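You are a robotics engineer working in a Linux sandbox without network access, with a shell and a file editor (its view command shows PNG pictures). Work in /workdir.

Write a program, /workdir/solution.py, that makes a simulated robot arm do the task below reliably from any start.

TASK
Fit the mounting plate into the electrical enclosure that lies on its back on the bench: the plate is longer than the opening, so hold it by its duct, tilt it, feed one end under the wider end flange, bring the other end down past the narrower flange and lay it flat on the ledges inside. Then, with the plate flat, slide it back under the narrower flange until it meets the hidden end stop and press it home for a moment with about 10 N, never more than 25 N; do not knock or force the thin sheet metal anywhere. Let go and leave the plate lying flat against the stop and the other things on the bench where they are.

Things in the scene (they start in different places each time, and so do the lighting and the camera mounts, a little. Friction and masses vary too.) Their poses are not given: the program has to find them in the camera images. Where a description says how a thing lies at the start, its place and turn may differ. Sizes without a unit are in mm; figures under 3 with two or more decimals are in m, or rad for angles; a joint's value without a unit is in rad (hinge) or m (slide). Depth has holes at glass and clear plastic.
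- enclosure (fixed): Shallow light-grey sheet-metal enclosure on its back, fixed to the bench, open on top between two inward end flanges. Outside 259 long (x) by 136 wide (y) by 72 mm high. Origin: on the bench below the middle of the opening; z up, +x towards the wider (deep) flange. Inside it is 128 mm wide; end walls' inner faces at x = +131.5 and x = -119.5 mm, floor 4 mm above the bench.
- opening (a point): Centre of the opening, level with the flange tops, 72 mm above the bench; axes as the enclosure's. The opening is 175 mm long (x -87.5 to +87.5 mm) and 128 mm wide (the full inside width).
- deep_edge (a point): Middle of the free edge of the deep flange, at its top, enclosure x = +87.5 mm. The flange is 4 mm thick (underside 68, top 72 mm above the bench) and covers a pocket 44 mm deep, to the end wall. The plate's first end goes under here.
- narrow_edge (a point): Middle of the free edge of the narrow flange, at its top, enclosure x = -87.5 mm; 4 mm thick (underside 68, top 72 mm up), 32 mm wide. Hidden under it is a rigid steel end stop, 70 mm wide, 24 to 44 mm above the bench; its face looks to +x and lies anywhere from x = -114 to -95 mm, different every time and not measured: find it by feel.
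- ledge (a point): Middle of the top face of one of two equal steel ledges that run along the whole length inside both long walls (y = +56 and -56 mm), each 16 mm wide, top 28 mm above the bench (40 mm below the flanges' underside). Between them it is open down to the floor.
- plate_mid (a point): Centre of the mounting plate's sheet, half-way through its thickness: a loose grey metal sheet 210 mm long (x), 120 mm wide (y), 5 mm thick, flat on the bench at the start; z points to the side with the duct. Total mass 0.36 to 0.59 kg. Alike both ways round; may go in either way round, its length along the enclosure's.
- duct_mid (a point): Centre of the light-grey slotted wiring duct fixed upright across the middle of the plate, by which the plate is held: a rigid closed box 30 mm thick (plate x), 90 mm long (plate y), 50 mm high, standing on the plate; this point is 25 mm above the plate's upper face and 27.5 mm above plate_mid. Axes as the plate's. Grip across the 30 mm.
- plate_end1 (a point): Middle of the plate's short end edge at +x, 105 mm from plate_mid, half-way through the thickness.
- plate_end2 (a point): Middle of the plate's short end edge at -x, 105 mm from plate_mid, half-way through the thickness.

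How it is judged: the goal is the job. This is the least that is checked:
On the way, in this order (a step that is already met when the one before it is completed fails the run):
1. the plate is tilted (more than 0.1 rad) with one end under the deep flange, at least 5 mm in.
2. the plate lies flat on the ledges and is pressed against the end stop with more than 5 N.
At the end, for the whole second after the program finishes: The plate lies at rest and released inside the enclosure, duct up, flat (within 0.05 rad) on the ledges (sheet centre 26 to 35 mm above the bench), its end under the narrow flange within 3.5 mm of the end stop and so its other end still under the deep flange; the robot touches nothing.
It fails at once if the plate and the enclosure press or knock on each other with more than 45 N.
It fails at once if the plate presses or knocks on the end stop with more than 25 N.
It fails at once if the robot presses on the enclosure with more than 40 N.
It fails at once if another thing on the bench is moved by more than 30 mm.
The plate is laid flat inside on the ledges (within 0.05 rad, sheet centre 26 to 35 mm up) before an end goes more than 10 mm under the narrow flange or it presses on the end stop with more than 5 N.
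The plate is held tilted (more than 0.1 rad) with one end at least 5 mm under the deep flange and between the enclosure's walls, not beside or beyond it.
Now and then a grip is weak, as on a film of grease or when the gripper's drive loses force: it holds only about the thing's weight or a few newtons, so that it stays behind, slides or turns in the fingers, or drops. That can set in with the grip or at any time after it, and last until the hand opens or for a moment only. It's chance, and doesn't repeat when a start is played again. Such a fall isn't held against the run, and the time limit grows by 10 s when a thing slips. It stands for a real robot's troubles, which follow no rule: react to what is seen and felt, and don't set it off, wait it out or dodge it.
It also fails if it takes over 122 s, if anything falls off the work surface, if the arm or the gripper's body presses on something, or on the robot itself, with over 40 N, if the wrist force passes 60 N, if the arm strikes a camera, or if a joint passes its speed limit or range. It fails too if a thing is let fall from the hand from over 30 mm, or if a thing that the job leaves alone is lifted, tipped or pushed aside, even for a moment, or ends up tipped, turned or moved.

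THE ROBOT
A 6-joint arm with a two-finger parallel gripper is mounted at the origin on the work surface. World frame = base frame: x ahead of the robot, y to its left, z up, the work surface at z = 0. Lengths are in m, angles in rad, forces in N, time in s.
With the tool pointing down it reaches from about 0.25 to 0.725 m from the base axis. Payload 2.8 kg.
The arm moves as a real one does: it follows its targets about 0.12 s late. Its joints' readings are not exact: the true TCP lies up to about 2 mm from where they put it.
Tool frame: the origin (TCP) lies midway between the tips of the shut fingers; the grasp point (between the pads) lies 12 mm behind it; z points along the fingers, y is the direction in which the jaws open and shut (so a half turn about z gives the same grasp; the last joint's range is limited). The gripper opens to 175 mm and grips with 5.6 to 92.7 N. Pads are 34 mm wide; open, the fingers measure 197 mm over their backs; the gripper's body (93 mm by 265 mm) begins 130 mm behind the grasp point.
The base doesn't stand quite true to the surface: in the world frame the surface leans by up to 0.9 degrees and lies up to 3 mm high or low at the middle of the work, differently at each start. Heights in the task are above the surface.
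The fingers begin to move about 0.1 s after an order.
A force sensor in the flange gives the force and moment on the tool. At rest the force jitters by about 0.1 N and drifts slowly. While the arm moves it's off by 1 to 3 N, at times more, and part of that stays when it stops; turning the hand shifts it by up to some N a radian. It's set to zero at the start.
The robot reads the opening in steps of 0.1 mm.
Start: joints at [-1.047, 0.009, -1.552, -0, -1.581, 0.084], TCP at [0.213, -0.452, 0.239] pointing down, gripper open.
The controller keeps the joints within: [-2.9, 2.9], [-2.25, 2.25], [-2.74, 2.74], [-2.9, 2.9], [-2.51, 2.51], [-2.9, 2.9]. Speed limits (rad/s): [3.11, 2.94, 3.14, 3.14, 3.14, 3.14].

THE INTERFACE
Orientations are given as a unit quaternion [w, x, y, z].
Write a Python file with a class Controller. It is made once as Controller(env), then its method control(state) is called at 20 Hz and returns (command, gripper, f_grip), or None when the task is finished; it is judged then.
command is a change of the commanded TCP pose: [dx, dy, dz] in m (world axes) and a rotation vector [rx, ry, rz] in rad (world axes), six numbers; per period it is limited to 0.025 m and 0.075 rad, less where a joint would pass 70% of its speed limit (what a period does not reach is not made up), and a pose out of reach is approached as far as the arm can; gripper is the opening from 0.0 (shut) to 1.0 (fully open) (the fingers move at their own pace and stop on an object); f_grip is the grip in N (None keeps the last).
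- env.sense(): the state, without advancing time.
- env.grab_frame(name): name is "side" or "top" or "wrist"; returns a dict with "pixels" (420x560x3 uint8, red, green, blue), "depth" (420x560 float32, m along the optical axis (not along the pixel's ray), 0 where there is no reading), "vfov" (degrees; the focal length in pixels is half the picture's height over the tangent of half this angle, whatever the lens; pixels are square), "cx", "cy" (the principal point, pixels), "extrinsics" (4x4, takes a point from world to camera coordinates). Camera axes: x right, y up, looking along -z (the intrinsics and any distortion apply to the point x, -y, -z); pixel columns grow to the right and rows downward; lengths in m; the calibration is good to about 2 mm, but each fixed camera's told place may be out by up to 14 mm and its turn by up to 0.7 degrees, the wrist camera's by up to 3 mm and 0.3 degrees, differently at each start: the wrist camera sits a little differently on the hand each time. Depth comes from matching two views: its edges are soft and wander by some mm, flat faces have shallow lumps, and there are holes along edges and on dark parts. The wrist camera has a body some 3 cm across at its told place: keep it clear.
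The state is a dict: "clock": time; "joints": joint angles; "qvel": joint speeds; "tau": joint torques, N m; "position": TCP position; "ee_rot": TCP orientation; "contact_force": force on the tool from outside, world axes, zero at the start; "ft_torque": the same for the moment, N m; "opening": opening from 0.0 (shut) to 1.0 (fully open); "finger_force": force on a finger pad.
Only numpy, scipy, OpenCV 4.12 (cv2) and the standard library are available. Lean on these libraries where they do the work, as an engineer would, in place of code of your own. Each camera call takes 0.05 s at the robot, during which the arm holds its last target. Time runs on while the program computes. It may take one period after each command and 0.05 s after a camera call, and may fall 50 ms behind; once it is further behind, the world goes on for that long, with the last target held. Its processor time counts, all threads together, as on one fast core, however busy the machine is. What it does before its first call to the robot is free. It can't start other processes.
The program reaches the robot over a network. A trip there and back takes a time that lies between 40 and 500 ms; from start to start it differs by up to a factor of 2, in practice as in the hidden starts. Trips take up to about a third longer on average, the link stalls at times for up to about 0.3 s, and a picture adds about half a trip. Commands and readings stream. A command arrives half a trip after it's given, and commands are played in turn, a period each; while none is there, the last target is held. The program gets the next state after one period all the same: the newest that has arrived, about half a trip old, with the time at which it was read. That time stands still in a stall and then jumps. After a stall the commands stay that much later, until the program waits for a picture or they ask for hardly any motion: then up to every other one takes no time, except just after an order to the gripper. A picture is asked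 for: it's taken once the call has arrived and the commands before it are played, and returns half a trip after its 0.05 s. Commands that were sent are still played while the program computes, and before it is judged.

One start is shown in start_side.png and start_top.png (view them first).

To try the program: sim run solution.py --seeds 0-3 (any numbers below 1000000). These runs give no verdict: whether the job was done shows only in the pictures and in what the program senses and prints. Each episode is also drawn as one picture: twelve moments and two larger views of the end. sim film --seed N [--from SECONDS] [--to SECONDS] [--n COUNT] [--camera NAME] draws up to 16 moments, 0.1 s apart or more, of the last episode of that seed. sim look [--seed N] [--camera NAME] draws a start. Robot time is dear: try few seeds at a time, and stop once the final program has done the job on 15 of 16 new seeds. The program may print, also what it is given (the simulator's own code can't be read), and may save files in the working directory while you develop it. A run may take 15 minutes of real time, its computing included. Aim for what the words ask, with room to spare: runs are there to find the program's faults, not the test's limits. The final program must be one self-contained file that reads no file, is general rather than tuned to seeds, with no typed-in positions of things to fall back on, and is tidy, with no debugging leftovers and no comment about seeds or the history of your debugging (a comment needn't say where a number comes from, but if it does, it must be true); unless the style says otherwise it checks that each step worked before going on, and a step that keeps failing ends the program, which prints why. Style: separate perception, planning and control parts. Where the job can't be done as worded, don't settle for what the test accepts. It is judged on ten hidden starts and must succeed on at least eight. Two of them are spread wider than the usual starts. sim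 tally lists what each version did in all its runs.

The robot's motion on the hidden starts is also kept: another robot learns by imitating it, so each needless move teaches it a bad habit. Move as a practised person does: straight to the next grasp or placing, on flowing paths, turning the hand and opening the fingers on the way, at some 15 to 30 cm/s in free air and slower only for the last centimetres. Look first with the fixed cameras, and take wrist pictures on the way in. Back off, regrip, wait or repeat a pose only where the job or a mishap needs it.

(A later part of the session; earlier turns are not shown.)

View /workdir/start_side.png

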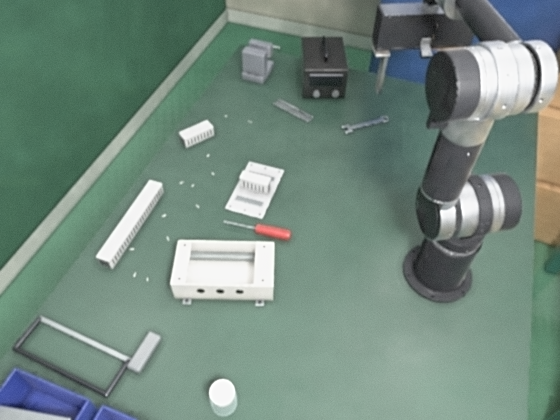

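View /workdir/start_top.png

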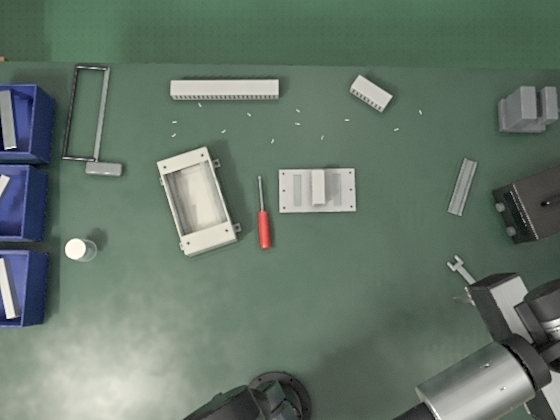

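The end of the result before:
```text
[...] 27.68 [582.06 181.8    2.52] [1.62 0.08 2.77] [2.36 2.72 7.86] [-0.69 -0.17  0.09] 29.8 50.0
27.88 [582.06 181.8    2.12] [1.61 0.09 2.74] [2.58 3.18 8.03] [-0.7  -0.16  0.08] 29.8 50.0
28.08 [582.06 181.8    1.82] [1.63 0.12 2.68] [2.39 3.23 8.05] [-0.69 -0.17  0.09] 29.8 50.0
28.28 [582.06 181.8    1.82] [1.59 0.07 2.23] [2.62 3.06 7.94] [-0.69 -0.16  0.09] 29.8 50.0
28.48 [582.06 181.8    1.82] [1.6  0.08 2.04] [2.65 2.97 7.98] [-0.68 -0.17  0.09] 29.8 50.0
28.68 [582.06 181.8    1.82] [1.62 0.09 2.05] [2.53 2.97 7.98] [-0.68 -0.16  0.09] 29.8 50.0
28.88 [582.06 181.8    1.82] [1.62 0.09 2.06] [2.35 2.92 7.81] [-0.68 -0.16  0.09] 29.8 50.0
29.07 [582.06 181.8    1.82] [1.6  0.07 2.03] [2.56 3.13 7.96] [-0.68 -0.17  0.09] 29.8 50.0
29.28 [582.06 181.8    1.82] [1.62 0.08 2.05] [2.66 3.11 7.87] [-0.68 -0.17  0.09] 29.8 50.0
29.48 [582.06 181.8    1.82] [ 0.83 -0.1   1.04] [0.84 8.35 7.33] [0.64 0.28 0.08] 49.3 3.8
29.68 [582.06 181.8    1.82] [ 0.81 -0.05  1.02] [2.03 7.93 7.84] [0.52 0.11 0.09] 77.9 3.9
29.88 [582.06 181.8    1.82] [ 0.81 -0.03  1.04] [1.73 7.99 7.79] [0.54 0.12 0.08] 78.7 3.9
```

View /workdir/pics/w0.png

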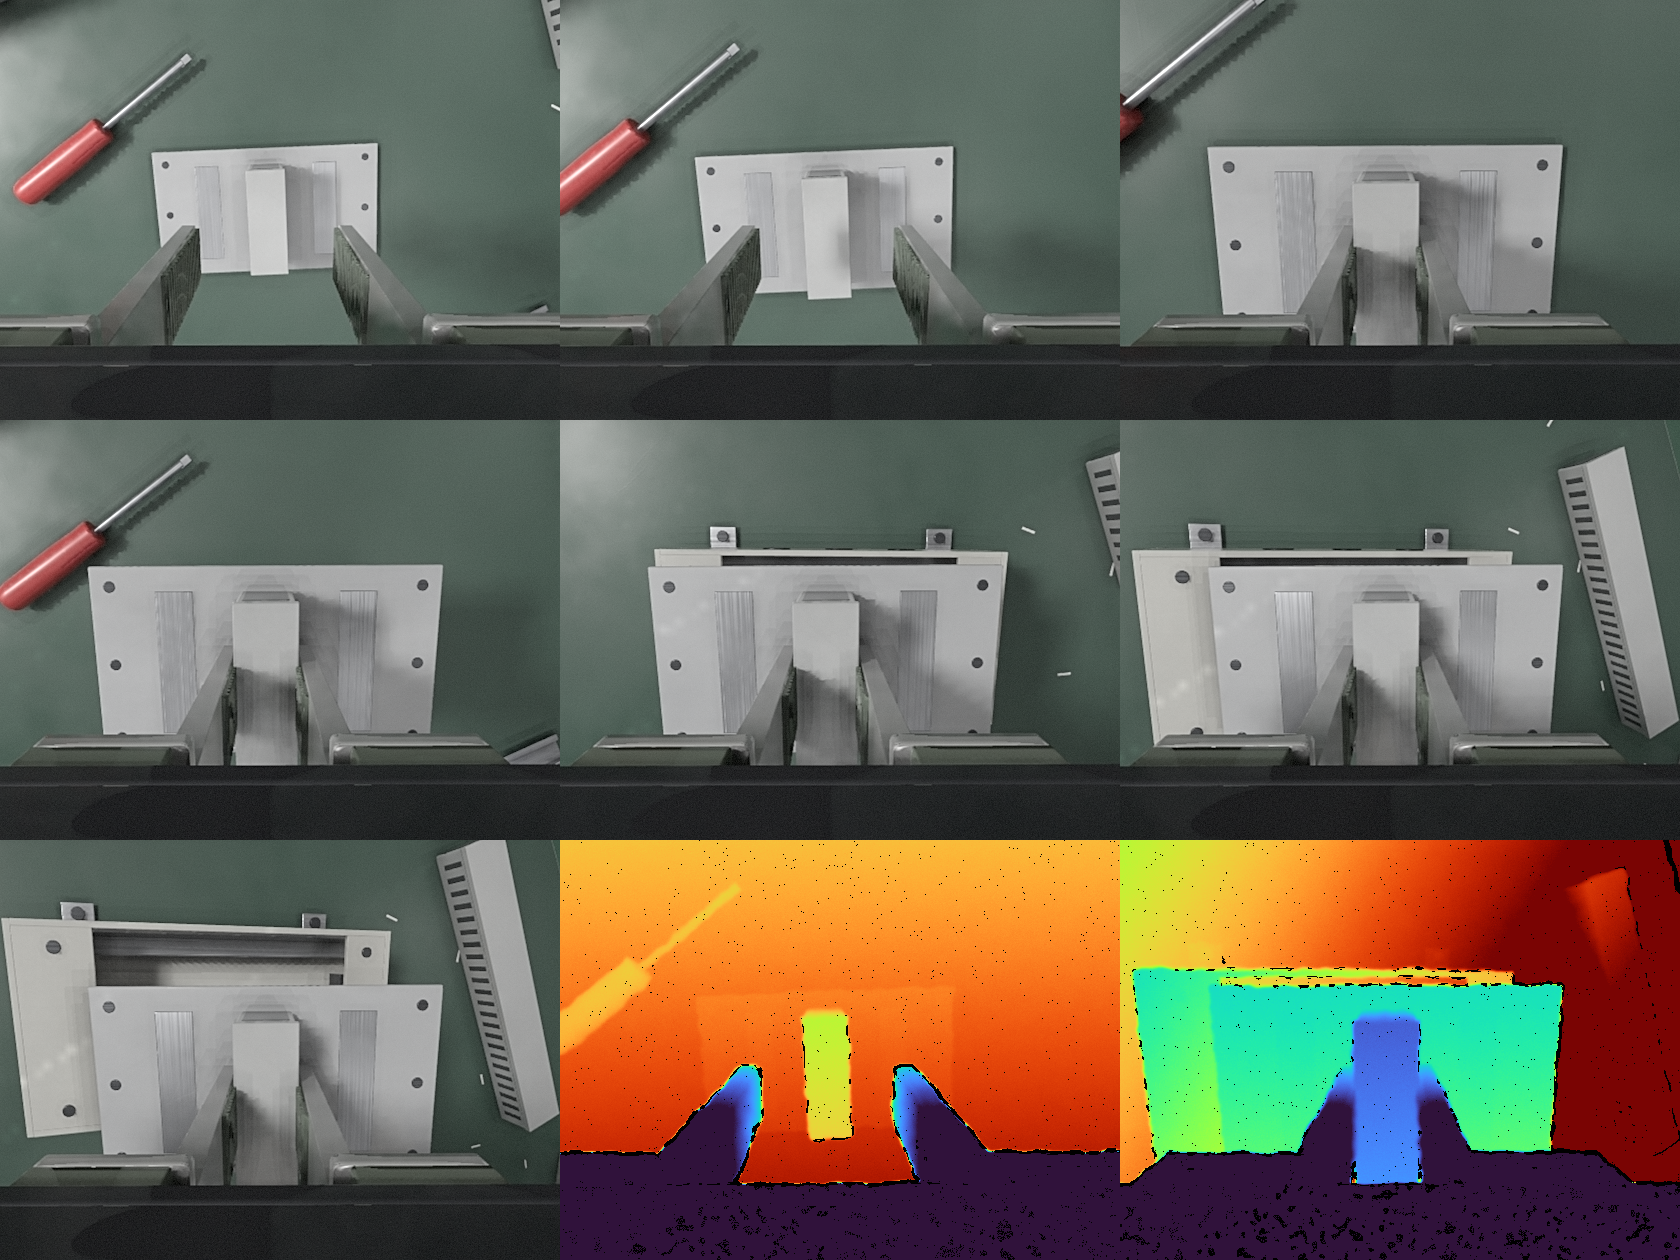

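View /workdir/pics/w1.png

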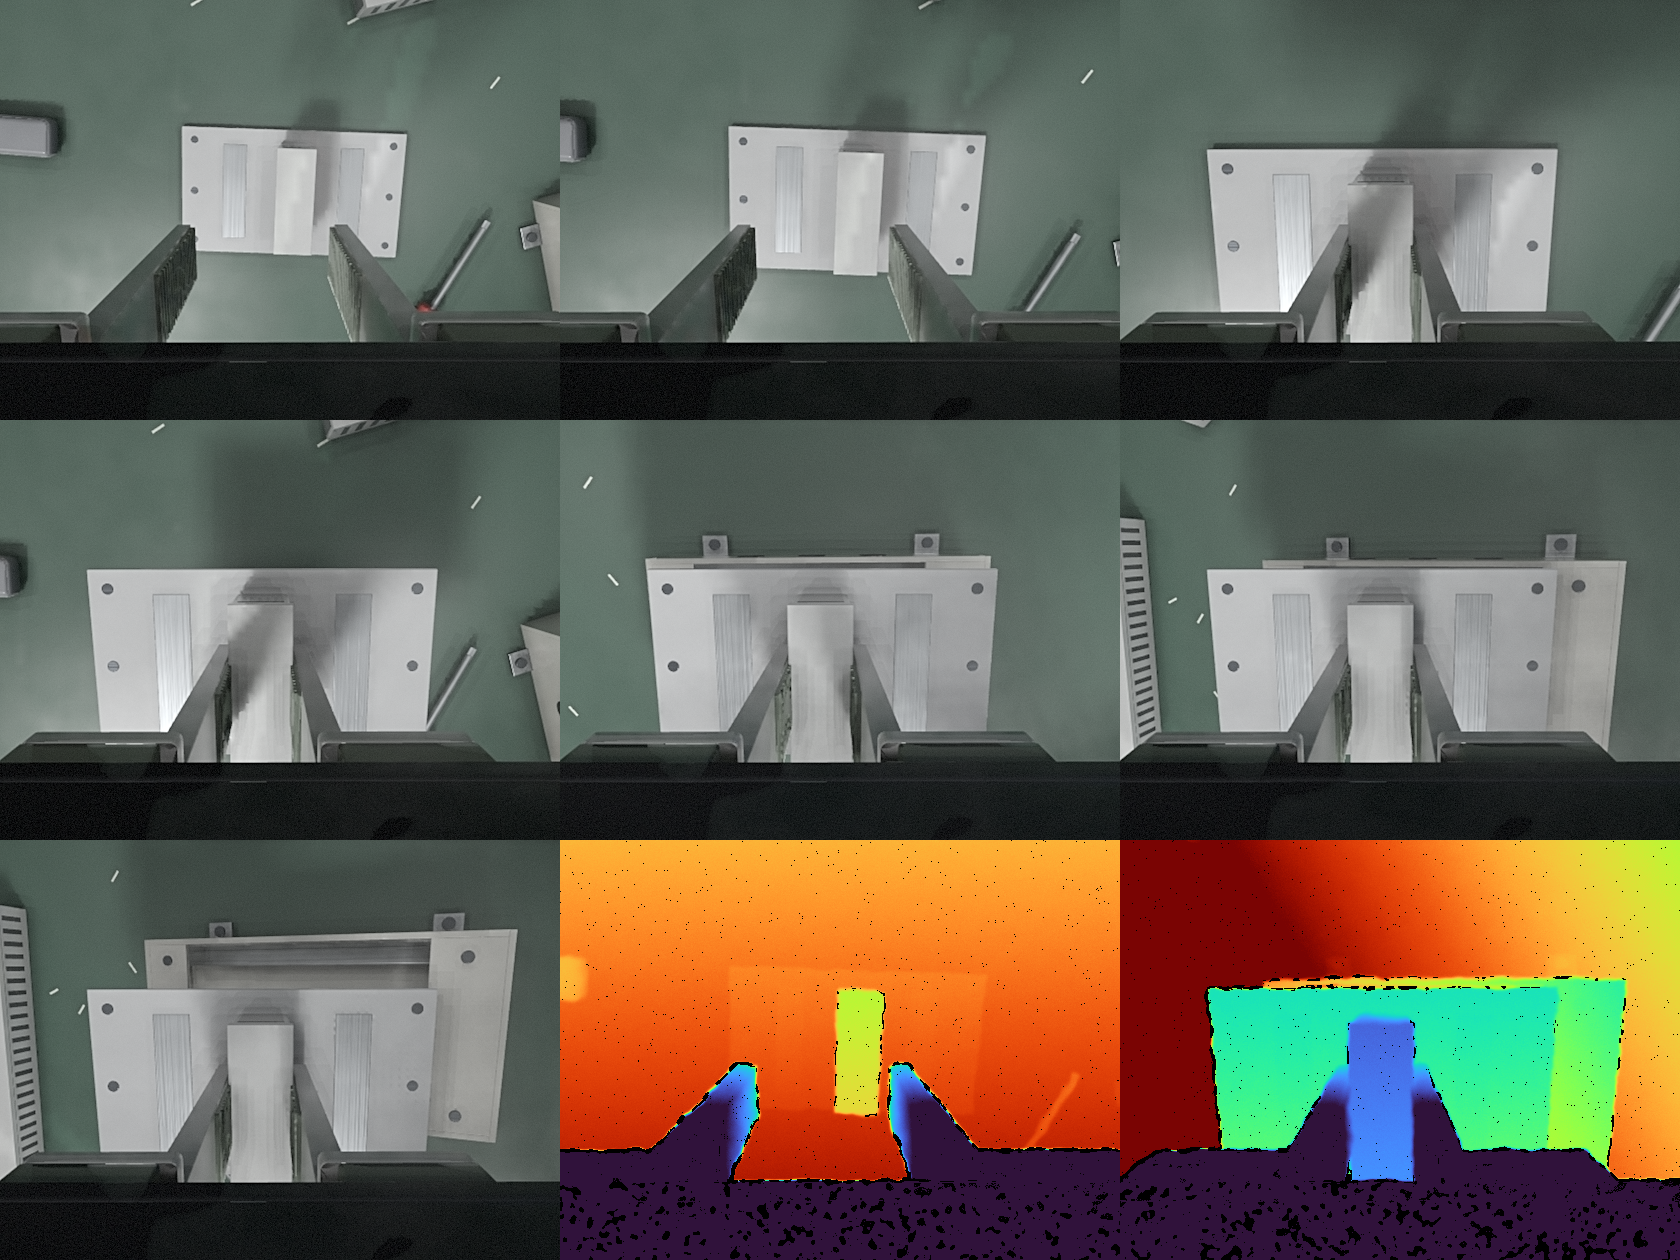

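```bash
cd /workdir; python3 -c "
import cv2,numpy as np,pickle,glob
log,fr=pickle.load(open('data/x1_70045.pkl','rb'))
np.set_printoptions(suppress=True,linewidth=200,precision=2)
for st,T in log[110:-60:5]: print(round(st['clock'],2),T[:3,3]*1e3,(st['position']-T[:3,3])*1e3,st['contact_force'],st['ft_torque'],round(st['opening']*175,1),round(st['finger_force'],1))
"
```

View /workdir/pics/film_4_1.png

```text
6.57 [569.35 203.   111.22] [ 0.88 -0.12 44.45] [1.81 6.13 1.8 ] [ 0.03 -0.04  0.09] 78.8 0.0
6.81 [569.35 203.   110.  ] [-0.6  -0.54 11.09] [ 1.74  6.27 -1.59] [ 0.03 -0.02  0.11] 78.8 0.0
7.47 [575.71 192.4   95.  ] [-6.26 10.34 15.19] [1.73 5.32 0.51] [ 0.03 -0.01  0.09] 78.8 0.0
7.71 [582.06 181.8   80.  ] [-9.22 18.38 25.25] [1.47 6.63 1.5 ] [0.11 0.02 0.11] 78.8 0.0
7.97 [582.06 181.8   66.85] [-1.64  1.57 16.05] [ 2.67  4.86 -0.57] [-0.04 -0.05  0.09] 78.8 0.0
8.21 [582.06 181.8   37.86] [ 0.84 -0.29 37.91] [1.56 6.13 0.76] [ 0.03 -0.02  0.1 ] 78.8 0.0
8.47 [582.06 181.8   16.06] [ 0.17 -0.55 33.23] [1.63 5.46 0.17] [ 0.03 -0.01  0.09] 78.8 0.0
8.72 [582.06 181.8   13.82] [-0.3  -0.74  8.36] [ 1.39  5.59 -0.82] [ 0.02 -0.01  0.09] 78.8 0.0
8.97 [582.06 181.8   13.82] [ 0.12 -0.56  0.61] [1.57 5.5  0.54] [ 0.03 -0.02  0.09] 78.8 0.0
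9.22 [582.06 181.8   13.82] [ 0.32 -0.51  0.63] [1.54 5.48 0.29] [ 0.02 -0.01  0.09] 34.8 0.0
9.46 [582.06 181.8   13.82] [ 0.4  -0.67  0.63] [ 1.69  4.97 -0.83] [-0.17 -0.03  0.06] 29.8 50.0
9.72 [582.06 181.8   13.82] [ 0.41 -0.64  0.64] [2.17 5.27 0.95] [-0.1  -0.14  0.06] 29.8 50.0
10.36 [582.06 181.8   15.04] [ 0.39 -0.67 -0.59] [1.49 5.53 3.01] [-0.08 -0.05  0.05] 29.8 50.0
10.61 [582.06 181.8   52.77] [  0.4   -0.65 -38.31] [1.62 5.55 3.07] [-0.07 -0.05  0.04] 29.8 50.0
10.86 [582.06 181.8  111.96] [ -3.02  -1.94 -79.77] [ 0.99  5.96 -6.85] [-0.01  0.06  0.1 ] 29.8 50.0
11.11 [582.06 181.8  140.  ] [ -0.33  -0.92 -50.31] [ 1.27  5.4  -4.96] [0.02 0.03 0.09] 29.8 50.0
11.75 [582.01 181.39 140.01] [-0.08 -0.16  0.04] [ 1.9   5.69 -5.47] [0.02 0.01 0.09] 29.8 50.0
11.99 [580.31 167.55 140.4 ] [ 1.78 13.93 -0.03] [ 2.02  4.93 -5.24] [0.02 0.01 0.09] 29.8 50.0
12.25 [576.35 135.42 141.29] [ 4.8  40.77  0.57] [ 1.86  6.89 -5.01] [ 0.17 -0.01  0.1 ] 29.8 50.0
12.49 [570.57  88.56 142.6 ] [ 6.82 60.25 -0.8 ] [ 1.43  5.91 -4.6 ] [ 0.1  -0.01  0.09] 29.8 50.0
12.75 [563.62  32.14 144.17] [ 8.76 72.68 -1.09] [ 1.04  4.18 -4.66] [0.08 0.01 0.08] 29.8 50.0
13.0 [556.26 -27.57 145.83] [ 9.51 78.76 -1.1 ] [ 1.83  2.93 -4.33] [0.04 0.01 0.07] 29.8 50.0
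13.24 [549.31 -83.98 147.4 ] [ 9.43 78.01 -0.97] [ 2.8   3.09 -5.18] [0.01 0.02 0.06] 29.8 50.0
13.5 [ 543.53 -130.85  148.71] [ 8.51 64.73 -0.62] [ 1.22  1.71 -4.63] [-0.05 -0.05  0.04] 29.8 50.0
13.75 [ 539.57 -162.98  149.6 ] [ 5.93 46.11  0.13] [ 1.75  0.47 -4.77] [-0.07  0.02  0.02] 29.8 50.0
14.0 [ 537.86 -176.82  149.99] [ 3.03 22.65  0.7 ] [ 0.61 -0.17 -5.09] [-0.1   0.04  0.01] 29.8 50.0
14.25 [ 537.81 -177.22  150.  ] [0.64 3.33 0.39] [ 0.15 -0.43 -4.46] [-0.11  0.04  0.  ] 29.8 50.0
14.88 [ 543.53 -174.27  143.57] [-5.45 -2.89  7.15] [ 0.06  0.64 -5.36] [0.01 0.02 0.01] 29.8 50.0
15.15 [ 550.87 -170.47  135.3 ] [-9.82 -5.18  9.95] [ 0.43  0.1  -5.29] [-0.05  0.15  0.  ] 29.8 50.0
15.39 [ 551.14 -170.33  135.  ] [-4.42 -2.3   2.72] [-1.1  -0.53 -5.13] [-0.39  0.78  0.  ] 29.8 50.0
16.04 [ 544.25 -157.01  135.  ] [  6.79 -14.11   0.3 ] [-1.51 -0.28 -5.35] [-0.49  0.95 -0.02] 29.8 50.0
16.3 [ 537.36 -143.68  135.  ] [ 10.16 -20.16   0.09] [-0.4  -0.62 -5.35] [-0.6   0.92 -0.05] 29.8 50.0
16.93 [ 537.41 -143.32  135.01] [ 0.54 -0.41  1.41] [-0.77 -0.23 -5.06] [-0.48  0.96 -0.01] 29.8 50.0
17.18 [ 539.14 -130.77  135.2 ] [ -1.19 -13.     1.22] [-0.88 -0.16 -5.12] [-0.48  0.95 -0.01] 29.8 50.0
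17.43 [ 543.14 -101.64  135.65] [ -4.47 -37.63  -0.25] [-0.5  -1.6  -5.45] [-0.63  0.86 -0.06] 29.8 50.0
17.68 [548.97 -59.15 136.3 ] [ -7.56 -54.94  -0.92] [-0.94 -0.66 -5.03] [-0.56  0.85 -0.02] 29.8 50.0
17.93 [555.99  -8.01 137.08] [ -9.04 -67.87  -0.69] [ 0.22  1.1  -4.96] [-0.56  0.74 -0.  ] 29.8 50.0
18.18 [563.43  46.12 137.92] [ -9.76 -73.41  -0.66] [ 1.11  1.19 -4.45] [-0.49  0.56  0.02] 29.8 50.0
18.43 [570.45  97.27 138.7 ] [ -9.39 -70.72  -0.56] [ 1.47  1.99 -4.77] [-0.39  0.38  0.05] 29.8 50.0
18.68 [576.29 139.75 139.35] [ -8.04 -60.04  -0.51] [ 1.79  2.94 -4.71] [-0.24  0.23  0.07] 29.8 50.0
18.93 [580.29 168.88 139.8 ] [ -5.82 -42.6   -0.46] [ 2.    4.02 -4.62] [-0.09  0.1   0.08] 29.8 50.0
19.18 [582.01 181.43 139.99] [ -3.14 -21.65  -0.27] [ 1.26  5.08 -4.9 ] [0.04 0.04 0.09] 29.8 50.0
19.43 [582.06 181.8  121.96] [-0.34 -3.31 18.31] [ 1.62  5.89 -5.23] [0.11 0.01 0.1 ] 29.8 50.0
19.68 [582.06 181.8   66.4 ] [ 0.82 -0.51 70.03] [ 0.63  4.85 -2.15] [-0.   -0.01  0.08] 29.8 50.0
19.93 [582.06 181.8   21.51] [ 0.43 -0.64 70.51] [ 1.33  5.2  -5.39] [0.01 0.02 0.1 ] 29.8 50.0
20.18 [582.06 181.8   16.82] [-0.74 -1.11 19.77] [ 1.28  5.82 -5.87] [0.02 0.   0.09] 29.8 50.0
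20.43 [582.06 181.8   16.82] [-0.06 -0.83  0.9 ] [ 2.18  5.95 -5.07] [ 0.06 -0.07  0.1 ] 29.8 50.0
20.68 [582.06 181.8   16.52] [ 0.45 -0.4   1.15] [ 1.78  5.21 -4.92] [0.02 0.01 0.09] 29.8 50.0
20.93 [582.06 181.8   16.02] [ 0.14 -0.41  1.33] [ 1.66  5.03 -5.18] [0.02 0.02 0.09] 29.8 50.0
21.18 [582.06 181.8   15.52] [ 0.29 -0.36  1.58] [ 1.67  4.88 -5.16] [0.02 0.01 0.09] 29.8 50.0
21.43 [582.06 181.8   15.02] [ 0.44 -0.29  1.91] [ 1.42  5.26 -4.88] [0.02 0.01 0.09] 29.8 50.0
21.68 [582.06 181.8   14.52] [ 0.27 -0.35  1.55] [ 1.76  5.3  -4.67] [0.02 0.02 0.09] 29.8 50.0
21.93 [582.06 181.8   14.02] [ 0.18 -0.38  1.33] [ 1.53  5.46 -5.09] [0.02 0.01 0.1 ] 29.8 50.0
22.18 [582.06 181.8   13.52] [ 0.17 -0.4   1.3 ] [ 1.6   5.62 -4.79] [0.02 0.01 0.09] 29.8 50.0
22.43 [582.06 181.8   13.02] [ 0.19 -0.4   1.43] [ 1.28  5.44 -2.69] [-0.02  0.09  0.09] 29.8 50.0
22.68 [582.06 181.8   12.52] [ 0.37 -0.33  1.92] [0.25 5.23 3.65] [-0.08  0.4   0.09] 29.8 50.0
22.93 [582.06 181.8   12.02] [ 0.63 -0.28  2.34] [-0.18  4.3   7.84] [-0.36  0.52  0.08] 29.8 50.0
23.18 [582.06 181.8   11.52] [ 1.01 -0.15  2.57] [0.22 3.37 8.14] [-0.6   0.27  0.09] 29.8 50.0
23.43 [582.06 181.8   11.02] [ 1.27 -0.07  2.63] [1.35 2.91 8.37] [-0.78 -0.    0.09] 29.8 50.0
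23.68 [582.06 181.8   10.52] [1.42 0.01 2.72] [1.55 3.04 8.36] [-0.69 -0.07  0.09] 29.8 50.0
23.93 [582.06 181.8   10.02] [1.5  0.06 2.73] [2.   3.1  8.15] [-0.7  -0.11  0.09] 29.8 50.0
24.18 [582.06 181.8    9.52] [1.55 0.07 2.74] [2.04 2.83 8.24] [-0.78 -0.16  0.09] 29.8 50.0
24.43 [582.06 181.8    9.02] [1.56 0.08 2.73] [1.89 3.23 8.  ] [-0.68 -0.14  0.09] 29.8 50.0
24.68 [582.06 181.8    8.52] [1.56 0.08 2.75] [2.2  3.16 7.89] [-0.71 -0.16  0.08] 29.8 50.0
24.93 [582.06 181.8    8.02] [1.59 0.05 2.76] [2.13 3.21 8.05] [-0.72 -0.17  0.08] 29.8 50.0
25.18 [582.06 181.8    7.52] [1.56 0.09 2.75] [2.61 3.15 8.32] [-0.72 -0.18  0.09] 29.8 50.0
25.43 [582.06 181.8    7.02] [1.6  0.09 2.78] [2.12 3.31 8.3 ] [-0.72 -0.18  0.09] 29.8 50.0
25.68 [582.06 181.8    6.52] [1.62 0.11 2.77] [2.31 3.05 8.14] [-0.72 -0.17  0.1 ] 29.8 50.0
25.93 [582.06 181.8    6.02] [1.59 0.09 2.75] [2.3  3.44 8.35] [-0.72 -0.17  0.09] 29.8 50.0
26.18 [582.06 181.8    5.52] [1.62 0.09 2.75] [2.4  3.2  7.93] [-0.71 -0.17  0.09] 29.8 50.0
26.43 [582.06 181.8    5.02] [1.6  0.1  2.75] [2.38 2.74 7.78] [-0.72 -0.17  0.09] 29.8 50.0
26.68 [582.06 181.8    4.52] [1.62 0.06 2.75] [2.39 3.1  8.27] [-0.7  -0.17  0.08] 29.8 50.0
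26.93 [582.06 181.8    4.02] [1.6  0.09 2.75] [2.3  2.79 8.06] [-0.71 -0.17  0.08] 29.8 50.0
```

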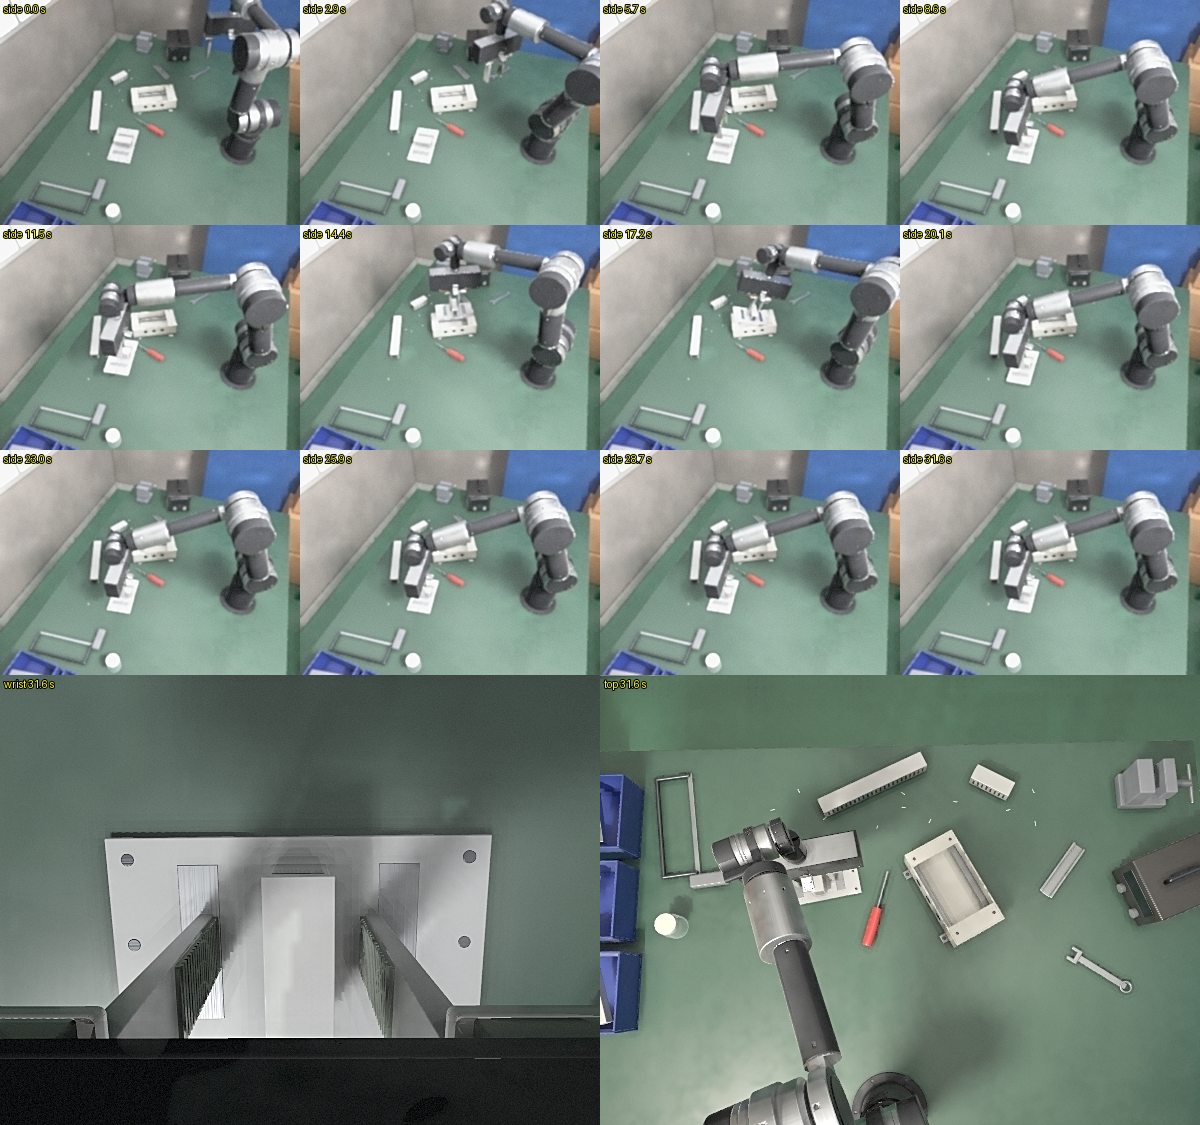

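```bash
cd /workdir; cat > dev/a_perception.py <<'E'
"""Fit the mounting plate into the enclosure and press it against the hidden end stop.

Perception  finds the enclosure and the plate in the pictures.
Planning    turns those poses into paths for the hand.
Control     plays the paths, feels for contacts and checks each step.

Lengths are in m, angles in rad, forces in N; poses are 4x4 matrices.
"""
from collections import deque

import cv2
import numpy as np
from scipy.ndimage import map_coordinates
from scipy.optimize import least_squares
from scipy.spatial.transform import Rotation

cv2.setNumThreads(1)

# The plate, in its own frame (origin in the middle of the sheet).
PLATE_X, PLATE_Y, PLATE_Z = 0.105, 0.060, 0.0025        # half sizes
DUCT_X, DUCT_Y = 0.015, 0.045                           # half sizes
DUCT_TOP = PLATE_Z + 0.050

# The enclosure, in its own frame (origin on the bench below the middle of the opening).
OUTER_X, OUTER_Y = (-0.1235, 0.1355), 0.068
OPENING_X, OPENING_Y = 0.0875, 0.064
RIM_Z, FLANGE_UNDERSIDE, LEDGE_Z = 0.072, 0.068, 0.028
STOP_X = (-0.114, -0.095)
SEATED_Z = LEDGE_Z + PLATE_Z

# The robot.
JAW_SPAN = 0.175
REACH = 0.725
PERIOD = 0.05


def pose(rotation=np.eye(3), position=(0.0, 0.0, 0.0)):
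    T = np.eye(4)
    T[:3, :3], T[:3, 3] = rotation, position
    return T


def shift(x=0.0, y=0.0, z=0.0):
    return pose(position=(x, y, z))


def turn(x=0.0, y=0.0, z=0.0):
    return pose(Rotation.from_rotvec((x, y, z)).as_matrix())


def apply(T, points):
    return np.asarray(points) @ T[:3, :3].T + T[:3, 3]


def relative(frame, T):
    return np.linalg.inv(frame) @ T


def rotvec(T):
    return Rotation.from_matrix(T[:3, :3]).as_rotvec()


def tilt_of(T):
    return np.arccos(np.clip(T[2, 2], -1.0, 1.0))


def wrap(angle):
    return (angle + np.pi) % (2 * np.pi) - np.pi


def upright_on(normal):
    """The least rotation that takes the z axis to this normal."""
    return pose(Rotation.align_vectors([normal], [[0, 0, 1]])[0].as_matrix())


# ======================================================================================
# Perception
# ======================================================================================

class View:
    """One camera frame, with a world point (NaN at holes) for every pixel."""

    def __init__(self, frame):
        depth = np.where(frame["depth"] > 0, frame["depth"], np.nan)
        self.focal = depth.shape[0] / 2 / np.tan(np.radians(frame["vfov"]) / 2)
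        self.centre = np.array([frame["cx"], frame["cy"]])
        self.to_camera = np.asarray(frame["extrinsics"], float)
        rows, cols = np.indices(depth.shape)
        rays = np.dstack([(cols - self.centre[0]) / self.focal,
                          (self.centre[1] - rows) / self.focal, -np.ones(depth.shape)])
        self.points = apply(np.linalg.inv(self.to_camera), rays * depth[..., None]).astype(np.float32)
        self.nearest = cv2.erode(np.nan_to_num(depth, nan=10.0), np.ones((9, 9), np.uint8))
        grey = cv2.cvtColor(frame["pixels"], cv2.COLOR_RGB2GRAY).astype(np.float32)
        self.grey = cv2.GaussianBlur(grey, (0, 0), 0.7)

    def project(self, points):
        q = apply(self.to_camera, points)
        return self.centre + self.focal * q[..., :2] * (1, -1) / -q[..., 2:]

    def sample(self, image, points):
        """Values of a per-pixel image where the world points appear; NaN outside the picture."""
        uv = np.rint(self.project(points)).astype(int)
        inside = ((uv >= 0) & (uv < image.shape[1::-1])).all(-1)
        values = np.full(uv.shape[:-1] + image.shape[2:], np.nan, np.float32)
        values[inside] = image[uv[inside][:, 1], uv[inside][:, 0]]
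        return values

    def in_sight(self, points):
        """Which of the world points have nothing in front of them."""
        return self.sample(self.nearest, points) > -apply(self.to_camera, points)[:, 2] - 0.008

    def cloud(self, stride):
        points = self.points[::stride, ::stride].reshape(-1, 3)
        return points[np.isfinite(points[:, 0])].astype(float)


def within(x, y, x_range, half_y, grow=0.0):
    return (x > x_range[0] - grow) & (x < x_range[1] + grow) & (abs(y) < half_y + grow)


def outline(x_range, half_y, z, outward=1):
    """Rows of [point, direction off the face] round a horizontal rectangle."""
    xs = np.arange(x_range[0] + 0.004, x_range[1] - 0.003, 0.003)
    ys = np.arange(-half_y + 0.004, half_y - 0.003, 0.003)
    return np.array([(x, s * half_y, z, 0, s * outward, 0) for s in (-1, 1) for x in xs] +
                    [(x, y, z, s * outward, 0, 0) for x, s in zip(x_range, (-1, 1)) for y in ys])


def patch(z, region, step):
    """A grid of points on the horizontal face where region(x, y) holds."""
    x, y = np.mgrid[-0.25:0.25:step, -0.25:0.25:step] + step / 2
    keep = region(x, y)
    return np.c_[x[keep], y[keep], np.full(keep.sum(), z)]


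class Model:
    """What a thing looks like from above.

    levels: (height, solid(x, y, grow)) for each of its upward faces.
    edges:  outline rows of those faces.
    ground: points of the bench round it, if it is fixed to the bench.
    """

    def __init__(self, levels, edges, ground=np.zeros((0, 3))):
        self.levels, self.edges = levels, edges
        faces = [patch(z, lambda x, y: solid(x, y, -0.007), 0.006) for z, solid in levels]
        self.faces = np.vstack(faces + [ground])
        self.radius = np.hypot(edges[:, 0], edges[:, 1]).max() + 0.012


PLATE = Model(
    [(PLATE_Z, lambda x, y, g: within(x, y, (-PLATE_X, PLATE_X), PLATE_Y, g)),
     (DUCT_TOP, lambda x, y, g: within(x, y, (-DUCT_X, DUCT_X), DUCT_Y, g))],
    np.vstack([outline((-PLATE_X, PLATE_X), PLATE_Y, PLATE_Z),
               outline((-DUCT_X, DUCT_X), DUCT_Y, DUCT_TOP)]))

ENCLOSURE = Model(
    [(RIM_Z, lambda x, y, g: within(x, y, OUTER_X, OUTER_Y, g)
      & ~within(x, y, (-OPENING_X, OPENING_X), OPENING_Y, -g))],
    np.vstack([outline(OUTER_X, OUTER_Y, RIM_Z),
               outline((-OPENING_X, OPENING_X), OPENING_Y, RIM_Z, outward=-1)]),
    patch(0.0, lambda x, y: within(x, y, OUTER_X, OUTER_Y, 0.12)
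          & ~within(x, y, OUTER_X, OUTER_Y, 0.03), 0.015))


def dominant_plane(points, tolerance, near):
    """RANSAC: the frame of the best-supported plane, with its origin next to `near`, and its inliers."""
    a, b, c = points[np.random.default_rng(0).integers(len(points), size=(3, 150))]
    normals = np.cross(b - a, c - a)
    normals /= np.linalg.norm(normals, axis=1, keepdims=True) + 1e-12
    support = abs(points @ normals.T - (a * normals).sum(1)) < tolerance
    inliers = support[:, np.argmax(support.sum(0) * (abs(normals[:, 2]) > 0.5))]
    for _ in range(3):
        middle = points[inliers].mean(0)
        normal = np.linalg.eigh(np.cov(points[inliers].T))[1][:, 0]
        normal *= np.sign(normal[2])
        inliers = abs((points - middle) @ normal) < tolerance
    return shift(*(near - ((near - middle) @ normal) * normal)) @ upright_on(normal), inliers


def find_bench(view, near, tolerance):
    points = view.cloud(6)
    points = points[(abs(points[:, 2]) < 0.05) & (np.hypot(points[:, 0], points[:, 1]) < REACH + 0.1)]
    return dominant_plane(points, tolerance, np.asarray(near, float))[0]


def match(view, model, frame, span, yaws, cell, tolerance):
    """Slide and turn the model in the xy plane of `frame`; return the best pose and its score (up to 1).

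    Each level of the model is compared with a map that is +1 where the camera sees a surface at
    that level, -1 where it sees past the level, and 0 where the level is hidden.
    """
    n = int(model.radius / cell) + 1
    nx, ny = np.ceil(np.broadcast_to(span, 2) / cell).astype(int)
    y, x = np.mgrid[-n - ny:n + ny + 1, -n - nx:n + nx + 1] * cell
    height = (view.points @ frame[:3, 2] - frame[:3, 3] @ frame[:3, 2]).astype(np.float32)
    maps = []
    for z, _ in model.levels:
        above = view.sample(height, apply(frame, np.dstack([x, y, np.full(x.shape, z)]))) - z
        maps.append((abs(above) < tolerance).astype(np.float32) - (above <= -tolerance))
    y, x = np.mgrid[-n:n + 1, -n:n + 1] * cell
    best, best_score = frame, -np.inf
    for yaw in yaws:
        u, v = np.cos(yaw) * x + np.sin(yaw) * y, np.cos(yaw) * y - np.sin(yaw) * x
        scores = 0
        for level_map, (_, solid) in zip(maps, model.levels):
            template = 2 * solid(u, v, 0.0).astype(np.float32) - solid(u, v, 0.012)
            scores = scores + cv2.matchTemplate(level_map, template / abs(template).sum(), cv2.TM_CCORR)
        _, score, _, (col, row) = cv2.minMaxLoc(scores / len(maps))
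        if score > best_score:
            best, best_score = frame @ shift((col - nx) * cell, (row - ny) * cell) @ turn(z=yaw), score
    return best, best_score


def edge_matches(view, model, T, search):
    """Model edge points in sight, the brightness step found across each, and its image normal."""
    points, off_face = model.edges[:, :3], model.edges[:, 3:]
    seen = view.in_sight(apply(T, points))
    points, off_face = points[seen], off_face[seen]
    uv = view.project(apply(T, points))
    along = view.project(apply(T, points + 0.001 * np.cross((0, 0, 1), off_face))) - uv
    along /= np.linalg.norm(along, axis=1, keepdims=True)
    normal = along[:, ::-1] * (-1, 1)
    offsets = np.arange(-search - 1, search + 1.01, 0.25)
    taps = (uv[:, None, None] + offsets[:, None, None] * normal[:, None, None]
            + np.array([-1.5, 0, 1.5])[:, None] * along[:, None, None])
    profile = map_coordinates(view.grey, [taps[..., 1], taps[..., 0]], order=1, mode="nearest").mean(2)
    fall, offsets = profile[:, :-8] - profile[:, 8:], offsets[4:-4]
    peak = np.argmax(fall * np.exp(-0.5 * (offsets / search) ** 2), axis=1) if len(points) else []
    peak = np.array(peak, int)
    found = (fall[np.arange(len(peak)), peak] > 5) & (peak > 0) & (peak < len(offsets) - 1)
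    return points[found], (uv + offsets[peak, None] * normal)[found], normal[found], seen.sum()


def face_matches(view, model, T, gate):
    """Measured points on the model's faces, the height each should have, and how many were in sight."""
    world = apply(T, model.faces)
    measured = view.sample(view.points, world)
    seen = view.in_sight(world) & np.isfinite(measured[:, 0])
    measured, heights = measured[seen], model.faces[seen, 2]
    close = abs(apply(np.linalg.inv(T), measured)[:, 2] - heights) < gate
    return measured[close], heights[close], seen.sum()


def refine(view, model, T):
    """Fit all six degrees of freedom to picture edges and depth.

    Returns the pose and the shares of the edges and of the faces in sight that agree with it.
    """
    for search, gate in ((6, 0.008), (3, 0.004), (2, 0.003)):
        points, targets, normals, edges_seen = edge_matches(view, model, T, search)
        measured, heights, faces_seen = face_matches(view, model, T, gate)
        if len(points) < 10 or len(measured) < 30:
            return T, 0.0, 0.0

        def moved(step):
            return T @ shift(*step[:3]) @ turn(*step[3:])

        def errors(step):
            M = moved(step)
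            return (((view.project(apply(M, points)) - targets) * normals).sum(1),
                    (measured - M[:3, 3]) @ M[:3, 2] - heights)

        def residuals(step):
            pixels, depths = errors(step)
            return np.r_[pixels / 0.5, depths / 0.001, step[:3] / 0.004, step[3:] / 0.04]

        step = least_squares(residuals, np.zeros(6), loss="cauchy", x_scale=[1, 1, 1, 10, 10, 10],
                             ftol=1e-4, max_nfev=15).x
        pixels, depths = errors(step)
        T = moved(step)
    return T, (abs(pixels) < 1).sum() / edges_seen, (abs(depths) < 0.002).sum() / faces_seen


def survey(view):
    """Rough poses of the enclosure and the plate from a fixed camera; None for one not found."""
    bench = find_bench(view, (REACH / 2, 0, 0), 0.006)
    found = []
    for model, circle, least in ((ENCLOSURE, 360, 0.4), (PLATE, 180, 0.5)):
        T, _ = match(view, model, bench, (REACH / 2, REACH), np.radians(np.arange(0, circle, 8)), 0.006, 0.009)
        yaws = [np.radians(a + b) for a in range(0, circle, 180) for b in range(-8, 9, 2)]
        T, score = match(view, model, T, 0.02, yaws, 0.0025, 0.009)
        found.append(T if score > least else None)
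    return found


def locate_enclosure(view, guess):
    """The enclosure's pose from a wrist picture, or None."""
    bench = find_bench(view, guess[:3, 3], 0.0015)
    heading = np.arctan2(*relative(bench, guess)[1::-1, 0])
    yaws = [heading + np.radians(a + b) for a in (0, 180) for b in np.arange(-6, 6.1, 1.5)]
    T, _ = match(view, ENCLOSURE, bench, 0.035, yaws, 0.002, 0.005)
    T, edges, faces = refine(view, ENCLOSURE, T)
    return T if edges > 0.4 and faces > 0.7 else None


def plate_candidates(view, guess):
    """Poses to try for the plate, the likeliest first."""
    yield guess
    near = guess[:3, 3]
    yield match(view, PLATE, guess, 0.06, np.radians(np.arange(-10, 11, 2)), 0.003, 0.004)[0]
    bench = find_bench(view, near, 0.0015)
    frames = [bench @ shift(z=PLATE_Z)]
    points = view.cloud(3)
    height = apply(np.linalg.inv(bench), points)[:, 2]
    points = points[(height > 0.008) & (height < 0.16) & (np.linalg.norm(points - near, axis=1) < 0.22)]
    while len(frames) < 4 and len(points) > 200:
        plane, inliers = dominant_plane(points, 0.0015, near)
        frames.append(plane @ shift(z=-PLATE_Z))
        points = points[~inliers]
    rough = [match(view, PLATE, frame, 0.15, np.radians(np.arange(0, 180, 6)), 0.005, 0.003) for frame in frames]
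    for T, _ in sorted(rough, key=lambda found: -found[1])[:2]:
        yield match(view, PLATE, T, 0.01, np.radians(np.arange(-6, 7, 1.5)), 0.002, 0.003)[0]


def locate_plate(view, guess):
    """The plate's pose from a wrist picture, the same way round as the guess, or None."""
    for candidate in plate_candidates(view, guess):
        T, edges, faces = refine(view, PLATE, candidate)
        if edges > 0.4 and faces > 0.7:
            return T if T[:3, 0] @ guess[:3, 0] > 0 else T @ turn(z=np.pi)
    return None
E
cat > dev/t1.py <<'E'
import sys,pickle,glob,time;sys.path.insert(0,'dev')
import a_perception as A
from a_perception import *
np.set_printoptions(suppress=True,linewidth=200,precision=2)
def s(T): return 'None' if T is None else f'{T[:3,3]*1e3} {Rotation.from_matrix(T[:3,:3]).as_euler("xyz",degrees=True)}'
r0=A.refine;m0=A.match
def refine(v,m,T):
    o=r0(v,m,T);print('      refine',np.round(o[1:],2),'moved',s(relative(T,o[0])))
    p,t,n,_=edge_matches(v,m,o[0],2); e=((v.project(apply(o[0],p))-t)*n).sum(1)
    me,h,_=face_matches(v,m,o[0],.004); d=apply(np.linalg.inv(o[0]),me)[:,2]-h
    print('         edge med/sd',np.round([np.median(e),e.std()],2),len(e),'depth',[(z,round(np.median(d[h==z])*1e3,2),round(d[h==z].std()*1e3,2)) for z in set(h.tolist())]);return o
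def mt(*a):
    o=m0(*a);print('      match',round(o[1],2));return o
A.refine=refine;A.match=mt
for g in sorted(glob.glob('data/x1*')):
    log,fr=pickle.load(open(g,'rb'))
    for k in (1,0):
        t=time.process_time();E,P=survey(View(fr[k][1]));print('survey',s(E),s(P),time.process_time()-t)
    G=None;P0=P
    for i,(n,f,st,Tc) in enumerate(fr[2:]):
        t=time.process_time();v=View(f);H=pose(Rotation.from_quat(st['ee_rot'],scalar_first=True).as_matrix(),st['position'])
        P=locate_plate(v,P0 if i<2 else P if G is None else H@G)
        if i==1:E=shift(*(P-P0)[:3,3])@E
        if i>=2:G=relative(H,P)
        print(i,'P',s(P),'G',s(relative(H,P)),'cam',relative(H,np.linalg.inv(v.to_camera))[:3,3]*1e3,round(time.process_time()-t,2))
        if i>=4:t=time.process_time();print('  E',s(locate_enclosure(v,E)),round(time.process_time()-t,2))
E
OMP_NUM_THREADS=1 python3 dev/t1.py
```

```text
      match 0.69
      match 0.7
      match 0.49
      match 0.48
survey [548.31 174.27 -17.53] [ -0.43  -0.96 150.  ] None 0.20849343499999995
      match 0.65
      match 0.69
      match 0.57
      match 0.59
survey [566.38 174.35   6.91] [ -0.4   -0.46 148.  ] [ 522.45 -176.97    3.44] [ -0.24  -0.56 130.  ] 0.1777383589999999
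      refine [0.39 0.98] moved [ 0.39  1.15 -1.59] [ 0.29 -0.08  0.49]
         edge med/sd [-0.25  0.53] 124 depth [(0.052500000000000005, np.float64(0.55), np.float64(0.74)), (0.0025, np.float64(-0.11), np.float64(0.9))]
      match 0.81
      refine [0.84 0.96] moved [ 0.14  2.18 -1.43] [ 0.1  -0.27  0.57]
         edge med/sd [-0.25  0.53] 220 depth [(0.052500000000000005, np.float64(0.39), np.float64(0.69)), (0.0025, np.float64(-0.11), np.float64(0.94))]
0 P [ 516.09 -182.1     1.98] [ -0.15  -0.83 130.58] G [ -8.81  -0.88 158.42] [179.87   0.86 -92.4 ] cam [  75.32    4.07 -241.6 ] 0.12
      refine [0.35 0.96] moved [ 0.1   0.56 -1.39] [ 0.09 -0.14  0.72]
         edge med/sd [-0.25  0.66] 119 depth [(0.052500000000000005, np.float64(0.48), np.float64(0.84)), (0.0025, np.float64(-0.09), np.float64(0.88))]
      match 0.77
      refine [0.87 0.98] moved [-0.13  2.06 -1.27] [ 0.06 -0.34  0.6 ]
         edge med/sd [0.  0.5] 204 depth [(0.052500000000000005, np.float64(0.42), np.float64(0.64)), (0.0025, np.float64(-0.12), np.float64(0.89))]
1 P [ 516.36 -182.24    2.13] [ -0.19  -0.9  130.6 ] G [ -8.89  -0.47 107.8 ] [179.81   0.89 -92.4 ] cam [  75.27    4.03 -241.64] 0.12
      refine [0.86 0.98] moved [-1.28 -0.23  0.28] [ 0.37  0.05 -0.22]
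         edge med/sd [0.   0.41] 152 depth [(0.052500000000000005, np.float64(0.38), np.float64(0.7)), (0.0025, np.float64(0.01), np.float64(0.87))]
2 P [ 517.37 -183.06    2.39] [  0.18  -0.86 130.38] G [ 1.19  0.6  13.51] [-179.78    0.85  -90.32] cam [  75.33    4.12 -241.7 ] 0.05
      refine [0.87 0.99] moved [-0.59 -0.52 -0.13] [-0.08  0.31  0.02]
         edge med/sd [0.   0.45] 152 depth [(0.052500000000000005, np.float64(0.56), np.float64(0.55)), (0.0025, np.float64(0.06), np.float64(0.82))]
3 P [ 517.53 -182.99  125.87] [  0.12  -0.6  130.39] G [ 1.71  1.18 13.66] [-179.86    0.54  -90.35] cam [  75.49    4.32 -241.68] 0.05
      refine [0.75 0.97] moved [0.37 0.41 0.18] [ 0.26 -0.26  0.05]
         edge med/sd [0.   0.59] 147 depth [(0.052500000000000005, np.float64(0.18), np.float64(0.49)), (0.0025, np.float64(-0.15), np.float64(0.89))]
4 P [550.5  174.25 136.87] [  0.37  -0.8  150.05] G [ 1.3   0.81 13.47] [-179.6    0.8  -90.4] cam [  75.32    4.03 -241.55] 0.05
      match 0.25
      refine [0.99 0.99] moved [-0.24  0.5   0.17] [ 0.03 -0.02 -0.2 ]
         edge med/sd [-0.25  0.28] 143 depth [(0.072, np.float64(0.19), np.float64(0.15)), (0.0, np.float64(0.02), np.float64(0.77))]
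  E [556.22 170.55   2.05] [ -0.2   -0.53 149.3 ] 0.07
      refine [0.8  0.98] moved [0.94 0.27 0.14] [-0.29  0.1   0.01]
         edge med/sd [0.   0.65] 158 depth [(0.052500000000000005, np.float64(0.45), np.float64(0.68)), (0.0025, np.float64(0.11), np.float64(0.81))]
5 P [565.85 165.86 122.12] [  0.28  16.44 150.18] G [ 1.02 -0.12 13.31] [-179.89    0.7   -90.41] cam [  75.27    3.86 -241.98] 0.04
      match 0.36
      refine [0.98 0.99] moved [1.4  1.24 0.34] [ 0.17 -0.06 -0.27]
         edge med/sd [-0.25  0.31] 180 depth [(0.072, np.float64(0.0), np.float64(0.74)), (0.0, np.float64(0.01), np.float64(0.83))]
  E [556.43 170.74   2.98] [ -0.15  -0.52 149.23] 0.07
      refine [0.86 0.97] moved [-1.02  0.33 -0.32] [ 0.12  0.05 -0.23]
         edge med/sd [0.25 0.59] 156 depth [(0.052500000000000005, np.float64(0.77), np.float64(0.55)), (0.0025, np.float64(0.16), np.float64(0.89))]
6 P [552.04 138.28 123.28] [  0.2   16.6  149.84] G [ 0.7   0.9  13.64] [-179.77    0.66  -90.18] cam [  75.3     4.18 -241.69] 0.05
      match 0.49
      refine [0.95 0.98] moved [ 2.26 -0.4   0.49] [ 0.21 -0.03 -0.23]
         edge med/sd [-0.25  0.33] 226 depth [(0.072, np.float64(0.01), np.float64(0.76)), (0.0, np.float64(-0.14), np.float64(0.73))]
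  E [556.53 170.59   3.19] [ -0.08  -0.52 149.27] 0.08
      match 0.62
      match 0.61
      match 0.52
      match 0.51
survey [ 535.16 -165.82  -10.63] [  -0.33   -0.97 -150.  ] [572.06 176.45 -12.43] [ 1.02  0.05 98.  ] 0.17192329800000006
      match 0.7
      match 0.68
      match 0.58
      match 0.59
survey [ 532.77 -148.38   -6.73] [  -0.84   -0.58 -150.  ] [564.02 203.42  -4.51] [  0.83  -0.6  100.  ] 0.1727557180000001
      refine [0.14 0.71] moved [1.45 3.37 4.7 ] [-0.46  0.62 -0.49]
         edge med/sd [0.   0.42] 31 depth [(0.0025, np.float64(-0.06), np.float64(1.12))]
      match 0.26
      refine [0.07 0.62] moved [-5.45 -2.72  1.19] [3.32 1.89 1.  ]
         edge med/sd [0.   0.18] 18 depth [(0.0025, np.float64(-0.04), np.float64(1.79))]
      match 0.79
      match 0.07
      match 0.06
      match 0.05
      match 0.82
      refine [0.89 0.98] moved [-0.3   1.03  0.23] [0.05 0.15 0.33]
         edge med/sd [0.  0.6] 232 depth [(0.052500000000000005, np.float64(0.66), np.float64(0.76)), (0.0025, np.float64(0.03), np.float64(0.89))]
0 P [581.16 182.55   0.11] [ 0.88  0.11 99.33] G [  7.36  22.1  160.59] [-179.05   -0.13  -87.99] cam [  75.32    4.09 -241.64] 0.25
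      refine [0.13 0.71] moved [0.99 2.92 4.83] [-0.09  0.7  -0.6 ]
         edge med/sd [0.   0.49] 30 depth [(0.0025, np.float64(0.05), np.float64(0.95))]
      match 0.26
      refine [0. 0.] moved [0. 0. 0.] [ 0.  0. -0.]
         edge med/sd [-0.75  0.  ] 1 depth [(0.0025, np.float64(-0.93), np.float64(1.92))]
      match 0.75
      match 0.1
      match 0.07
      match 0.07
      match 0.79
      refine [0.88 0.98] moved [-0.2  1.   0.2] [-0.    0.11  0.33]
         edge med/sd [0.  0.6] 218 depth [(0.052500000000000005, np.float64(0.58), np.float64(0.65)), (0.0025, np.float64(0.04), np.float64(0.9))]
1 P [581.17 182.66   0.06] [ 0.83  0.05 99.34] G [  7.55  21.96 110.15] [-179.15   -0.04  -87.97] cam [  75.22    4.1  -241.64] 0.23
      refine [0.72 0.99] moved [-0.41 -0.19  0.  ] [ 0.36 -0.3   0.3 ]
         edge med/sd [0.   0.66] 149 depth [(0.052500000000000005, np.float64(0.43), np.float64(0.69)), (0.0025, np.float64(0.09), np.float64(0.82))]
2 P [581.42 182.29   0.06] [ 1.19 -0.25 99.63] G [-0.87 -1.29 14.4 ] [-178.72    0.28  -90.26] cam [  75.32    4.11 -241.66] 0.04
      refine [0.74 0.98] moved [ 0.12 -0.22 -0.35] [-0.16  0.05  0.03]
         edge med/sd [0.   0.59] 147 depth [(0.052500000000000005, np.float64(0.47), np.float64(0.61)), (0.0025, np.float64(0.13), np.float64(0.85))]
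3 P [580.91 182.44 125.11] [ 1.1  -0.19 99.68] G [-0.66 -1.41 14.75] [-178.89    0.22  -90.29] cam [  75.38    4.09 -241.46] 0.05
      refine [0.7  0.99] moved [0.04 0.33 0.22] [-0.23 -0.03 -0.03]
         edge med/sd [0.25 0.63] 146 depth [(0.052500000000000005, np.float64(0.43), np.float64(0.65)), (0.0025, np.float64(0.07), np.float64(0.77))]
4 P [ 538.93 -175.43  136.08] [ 0.84 -0.28 27.62] G [-0.99 -1.45 14.52] [-179.11    0.25  -90.27] cam [  75.28    4.06 -241.59] 0.05
      match 0.22
      refine [0.19 0.94] moved [-0.32  0.85  0.03] [0.   0.02 0.88]
         edge med/sd [0.25 0.4 ] 33 depth [(0.072, np.float64(-0.16), np.float64(0.11)), (0.0, np.float64(0.04), np.float64(0.81))]
  E None 0.07
      refine [0.72 0.97] moved [-0.99 -0.12  0.53] [ 0.1   0.21 -0.17]
         edge med/sd [0.   0.68] 151 depth [(0.052500000000000005, np.float64(0.44), np.float64(0.67)), (0.0025, np.float64(0.1), np.float64(0.8))]
5 P [ 554.72 -168.55  122.01] [  0.92 -17.12  27.41] G [-0.85 -0.46 14.  ] [-179.02    0.04  -90.1 ] cam [  75.48    4.4  -242.25] 0.05
      match 0.32
      refine [0.32 0.91] moved [-0.11  0.27  0.15] [-0.1   0.06  0.83]
         edge med/sd [0.   0.32] 64 depth [(0.072, np.float64(0.04), np.float64(0.85)), (0.0, np.float64(-0.04), np.float64(0.87))]
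  E None 0.07
      refine [0.73 0.99] moved [ 1.    0.49 -0.44] [ 0.15 -0.19 -0.05]
         edge med/sd [0.   0.71] 152 depth [(0.052500000000000005, np.float64(0.54), np.float64(0.55)), (0.0025, np.float64(0.12), np.float64(0.77))]
6 P [ 542.41 -139.93  123.09] [  0.99 -17.49  27.44] G [-1.35 -1.45 14.43] [-178.86    0.23  -90.05] cam [  75.27    4.06 -241.63] 0.05
      match 0.5
      refine [1.   0.99] moved [-0.62 -0.32  0.2 ] [-0.15  0.07 -0.52]
         edge med/sd [0.   0.21] 222 depth [(0.072, np.float64(0.06), np.float64(0.82)), (0.0, np.float64(-0.1), np.float64(0.79))]
  E [ 546.33 -166.57   -1.2 ] [  -0.52   -0.62 -152.02] 0.08
```

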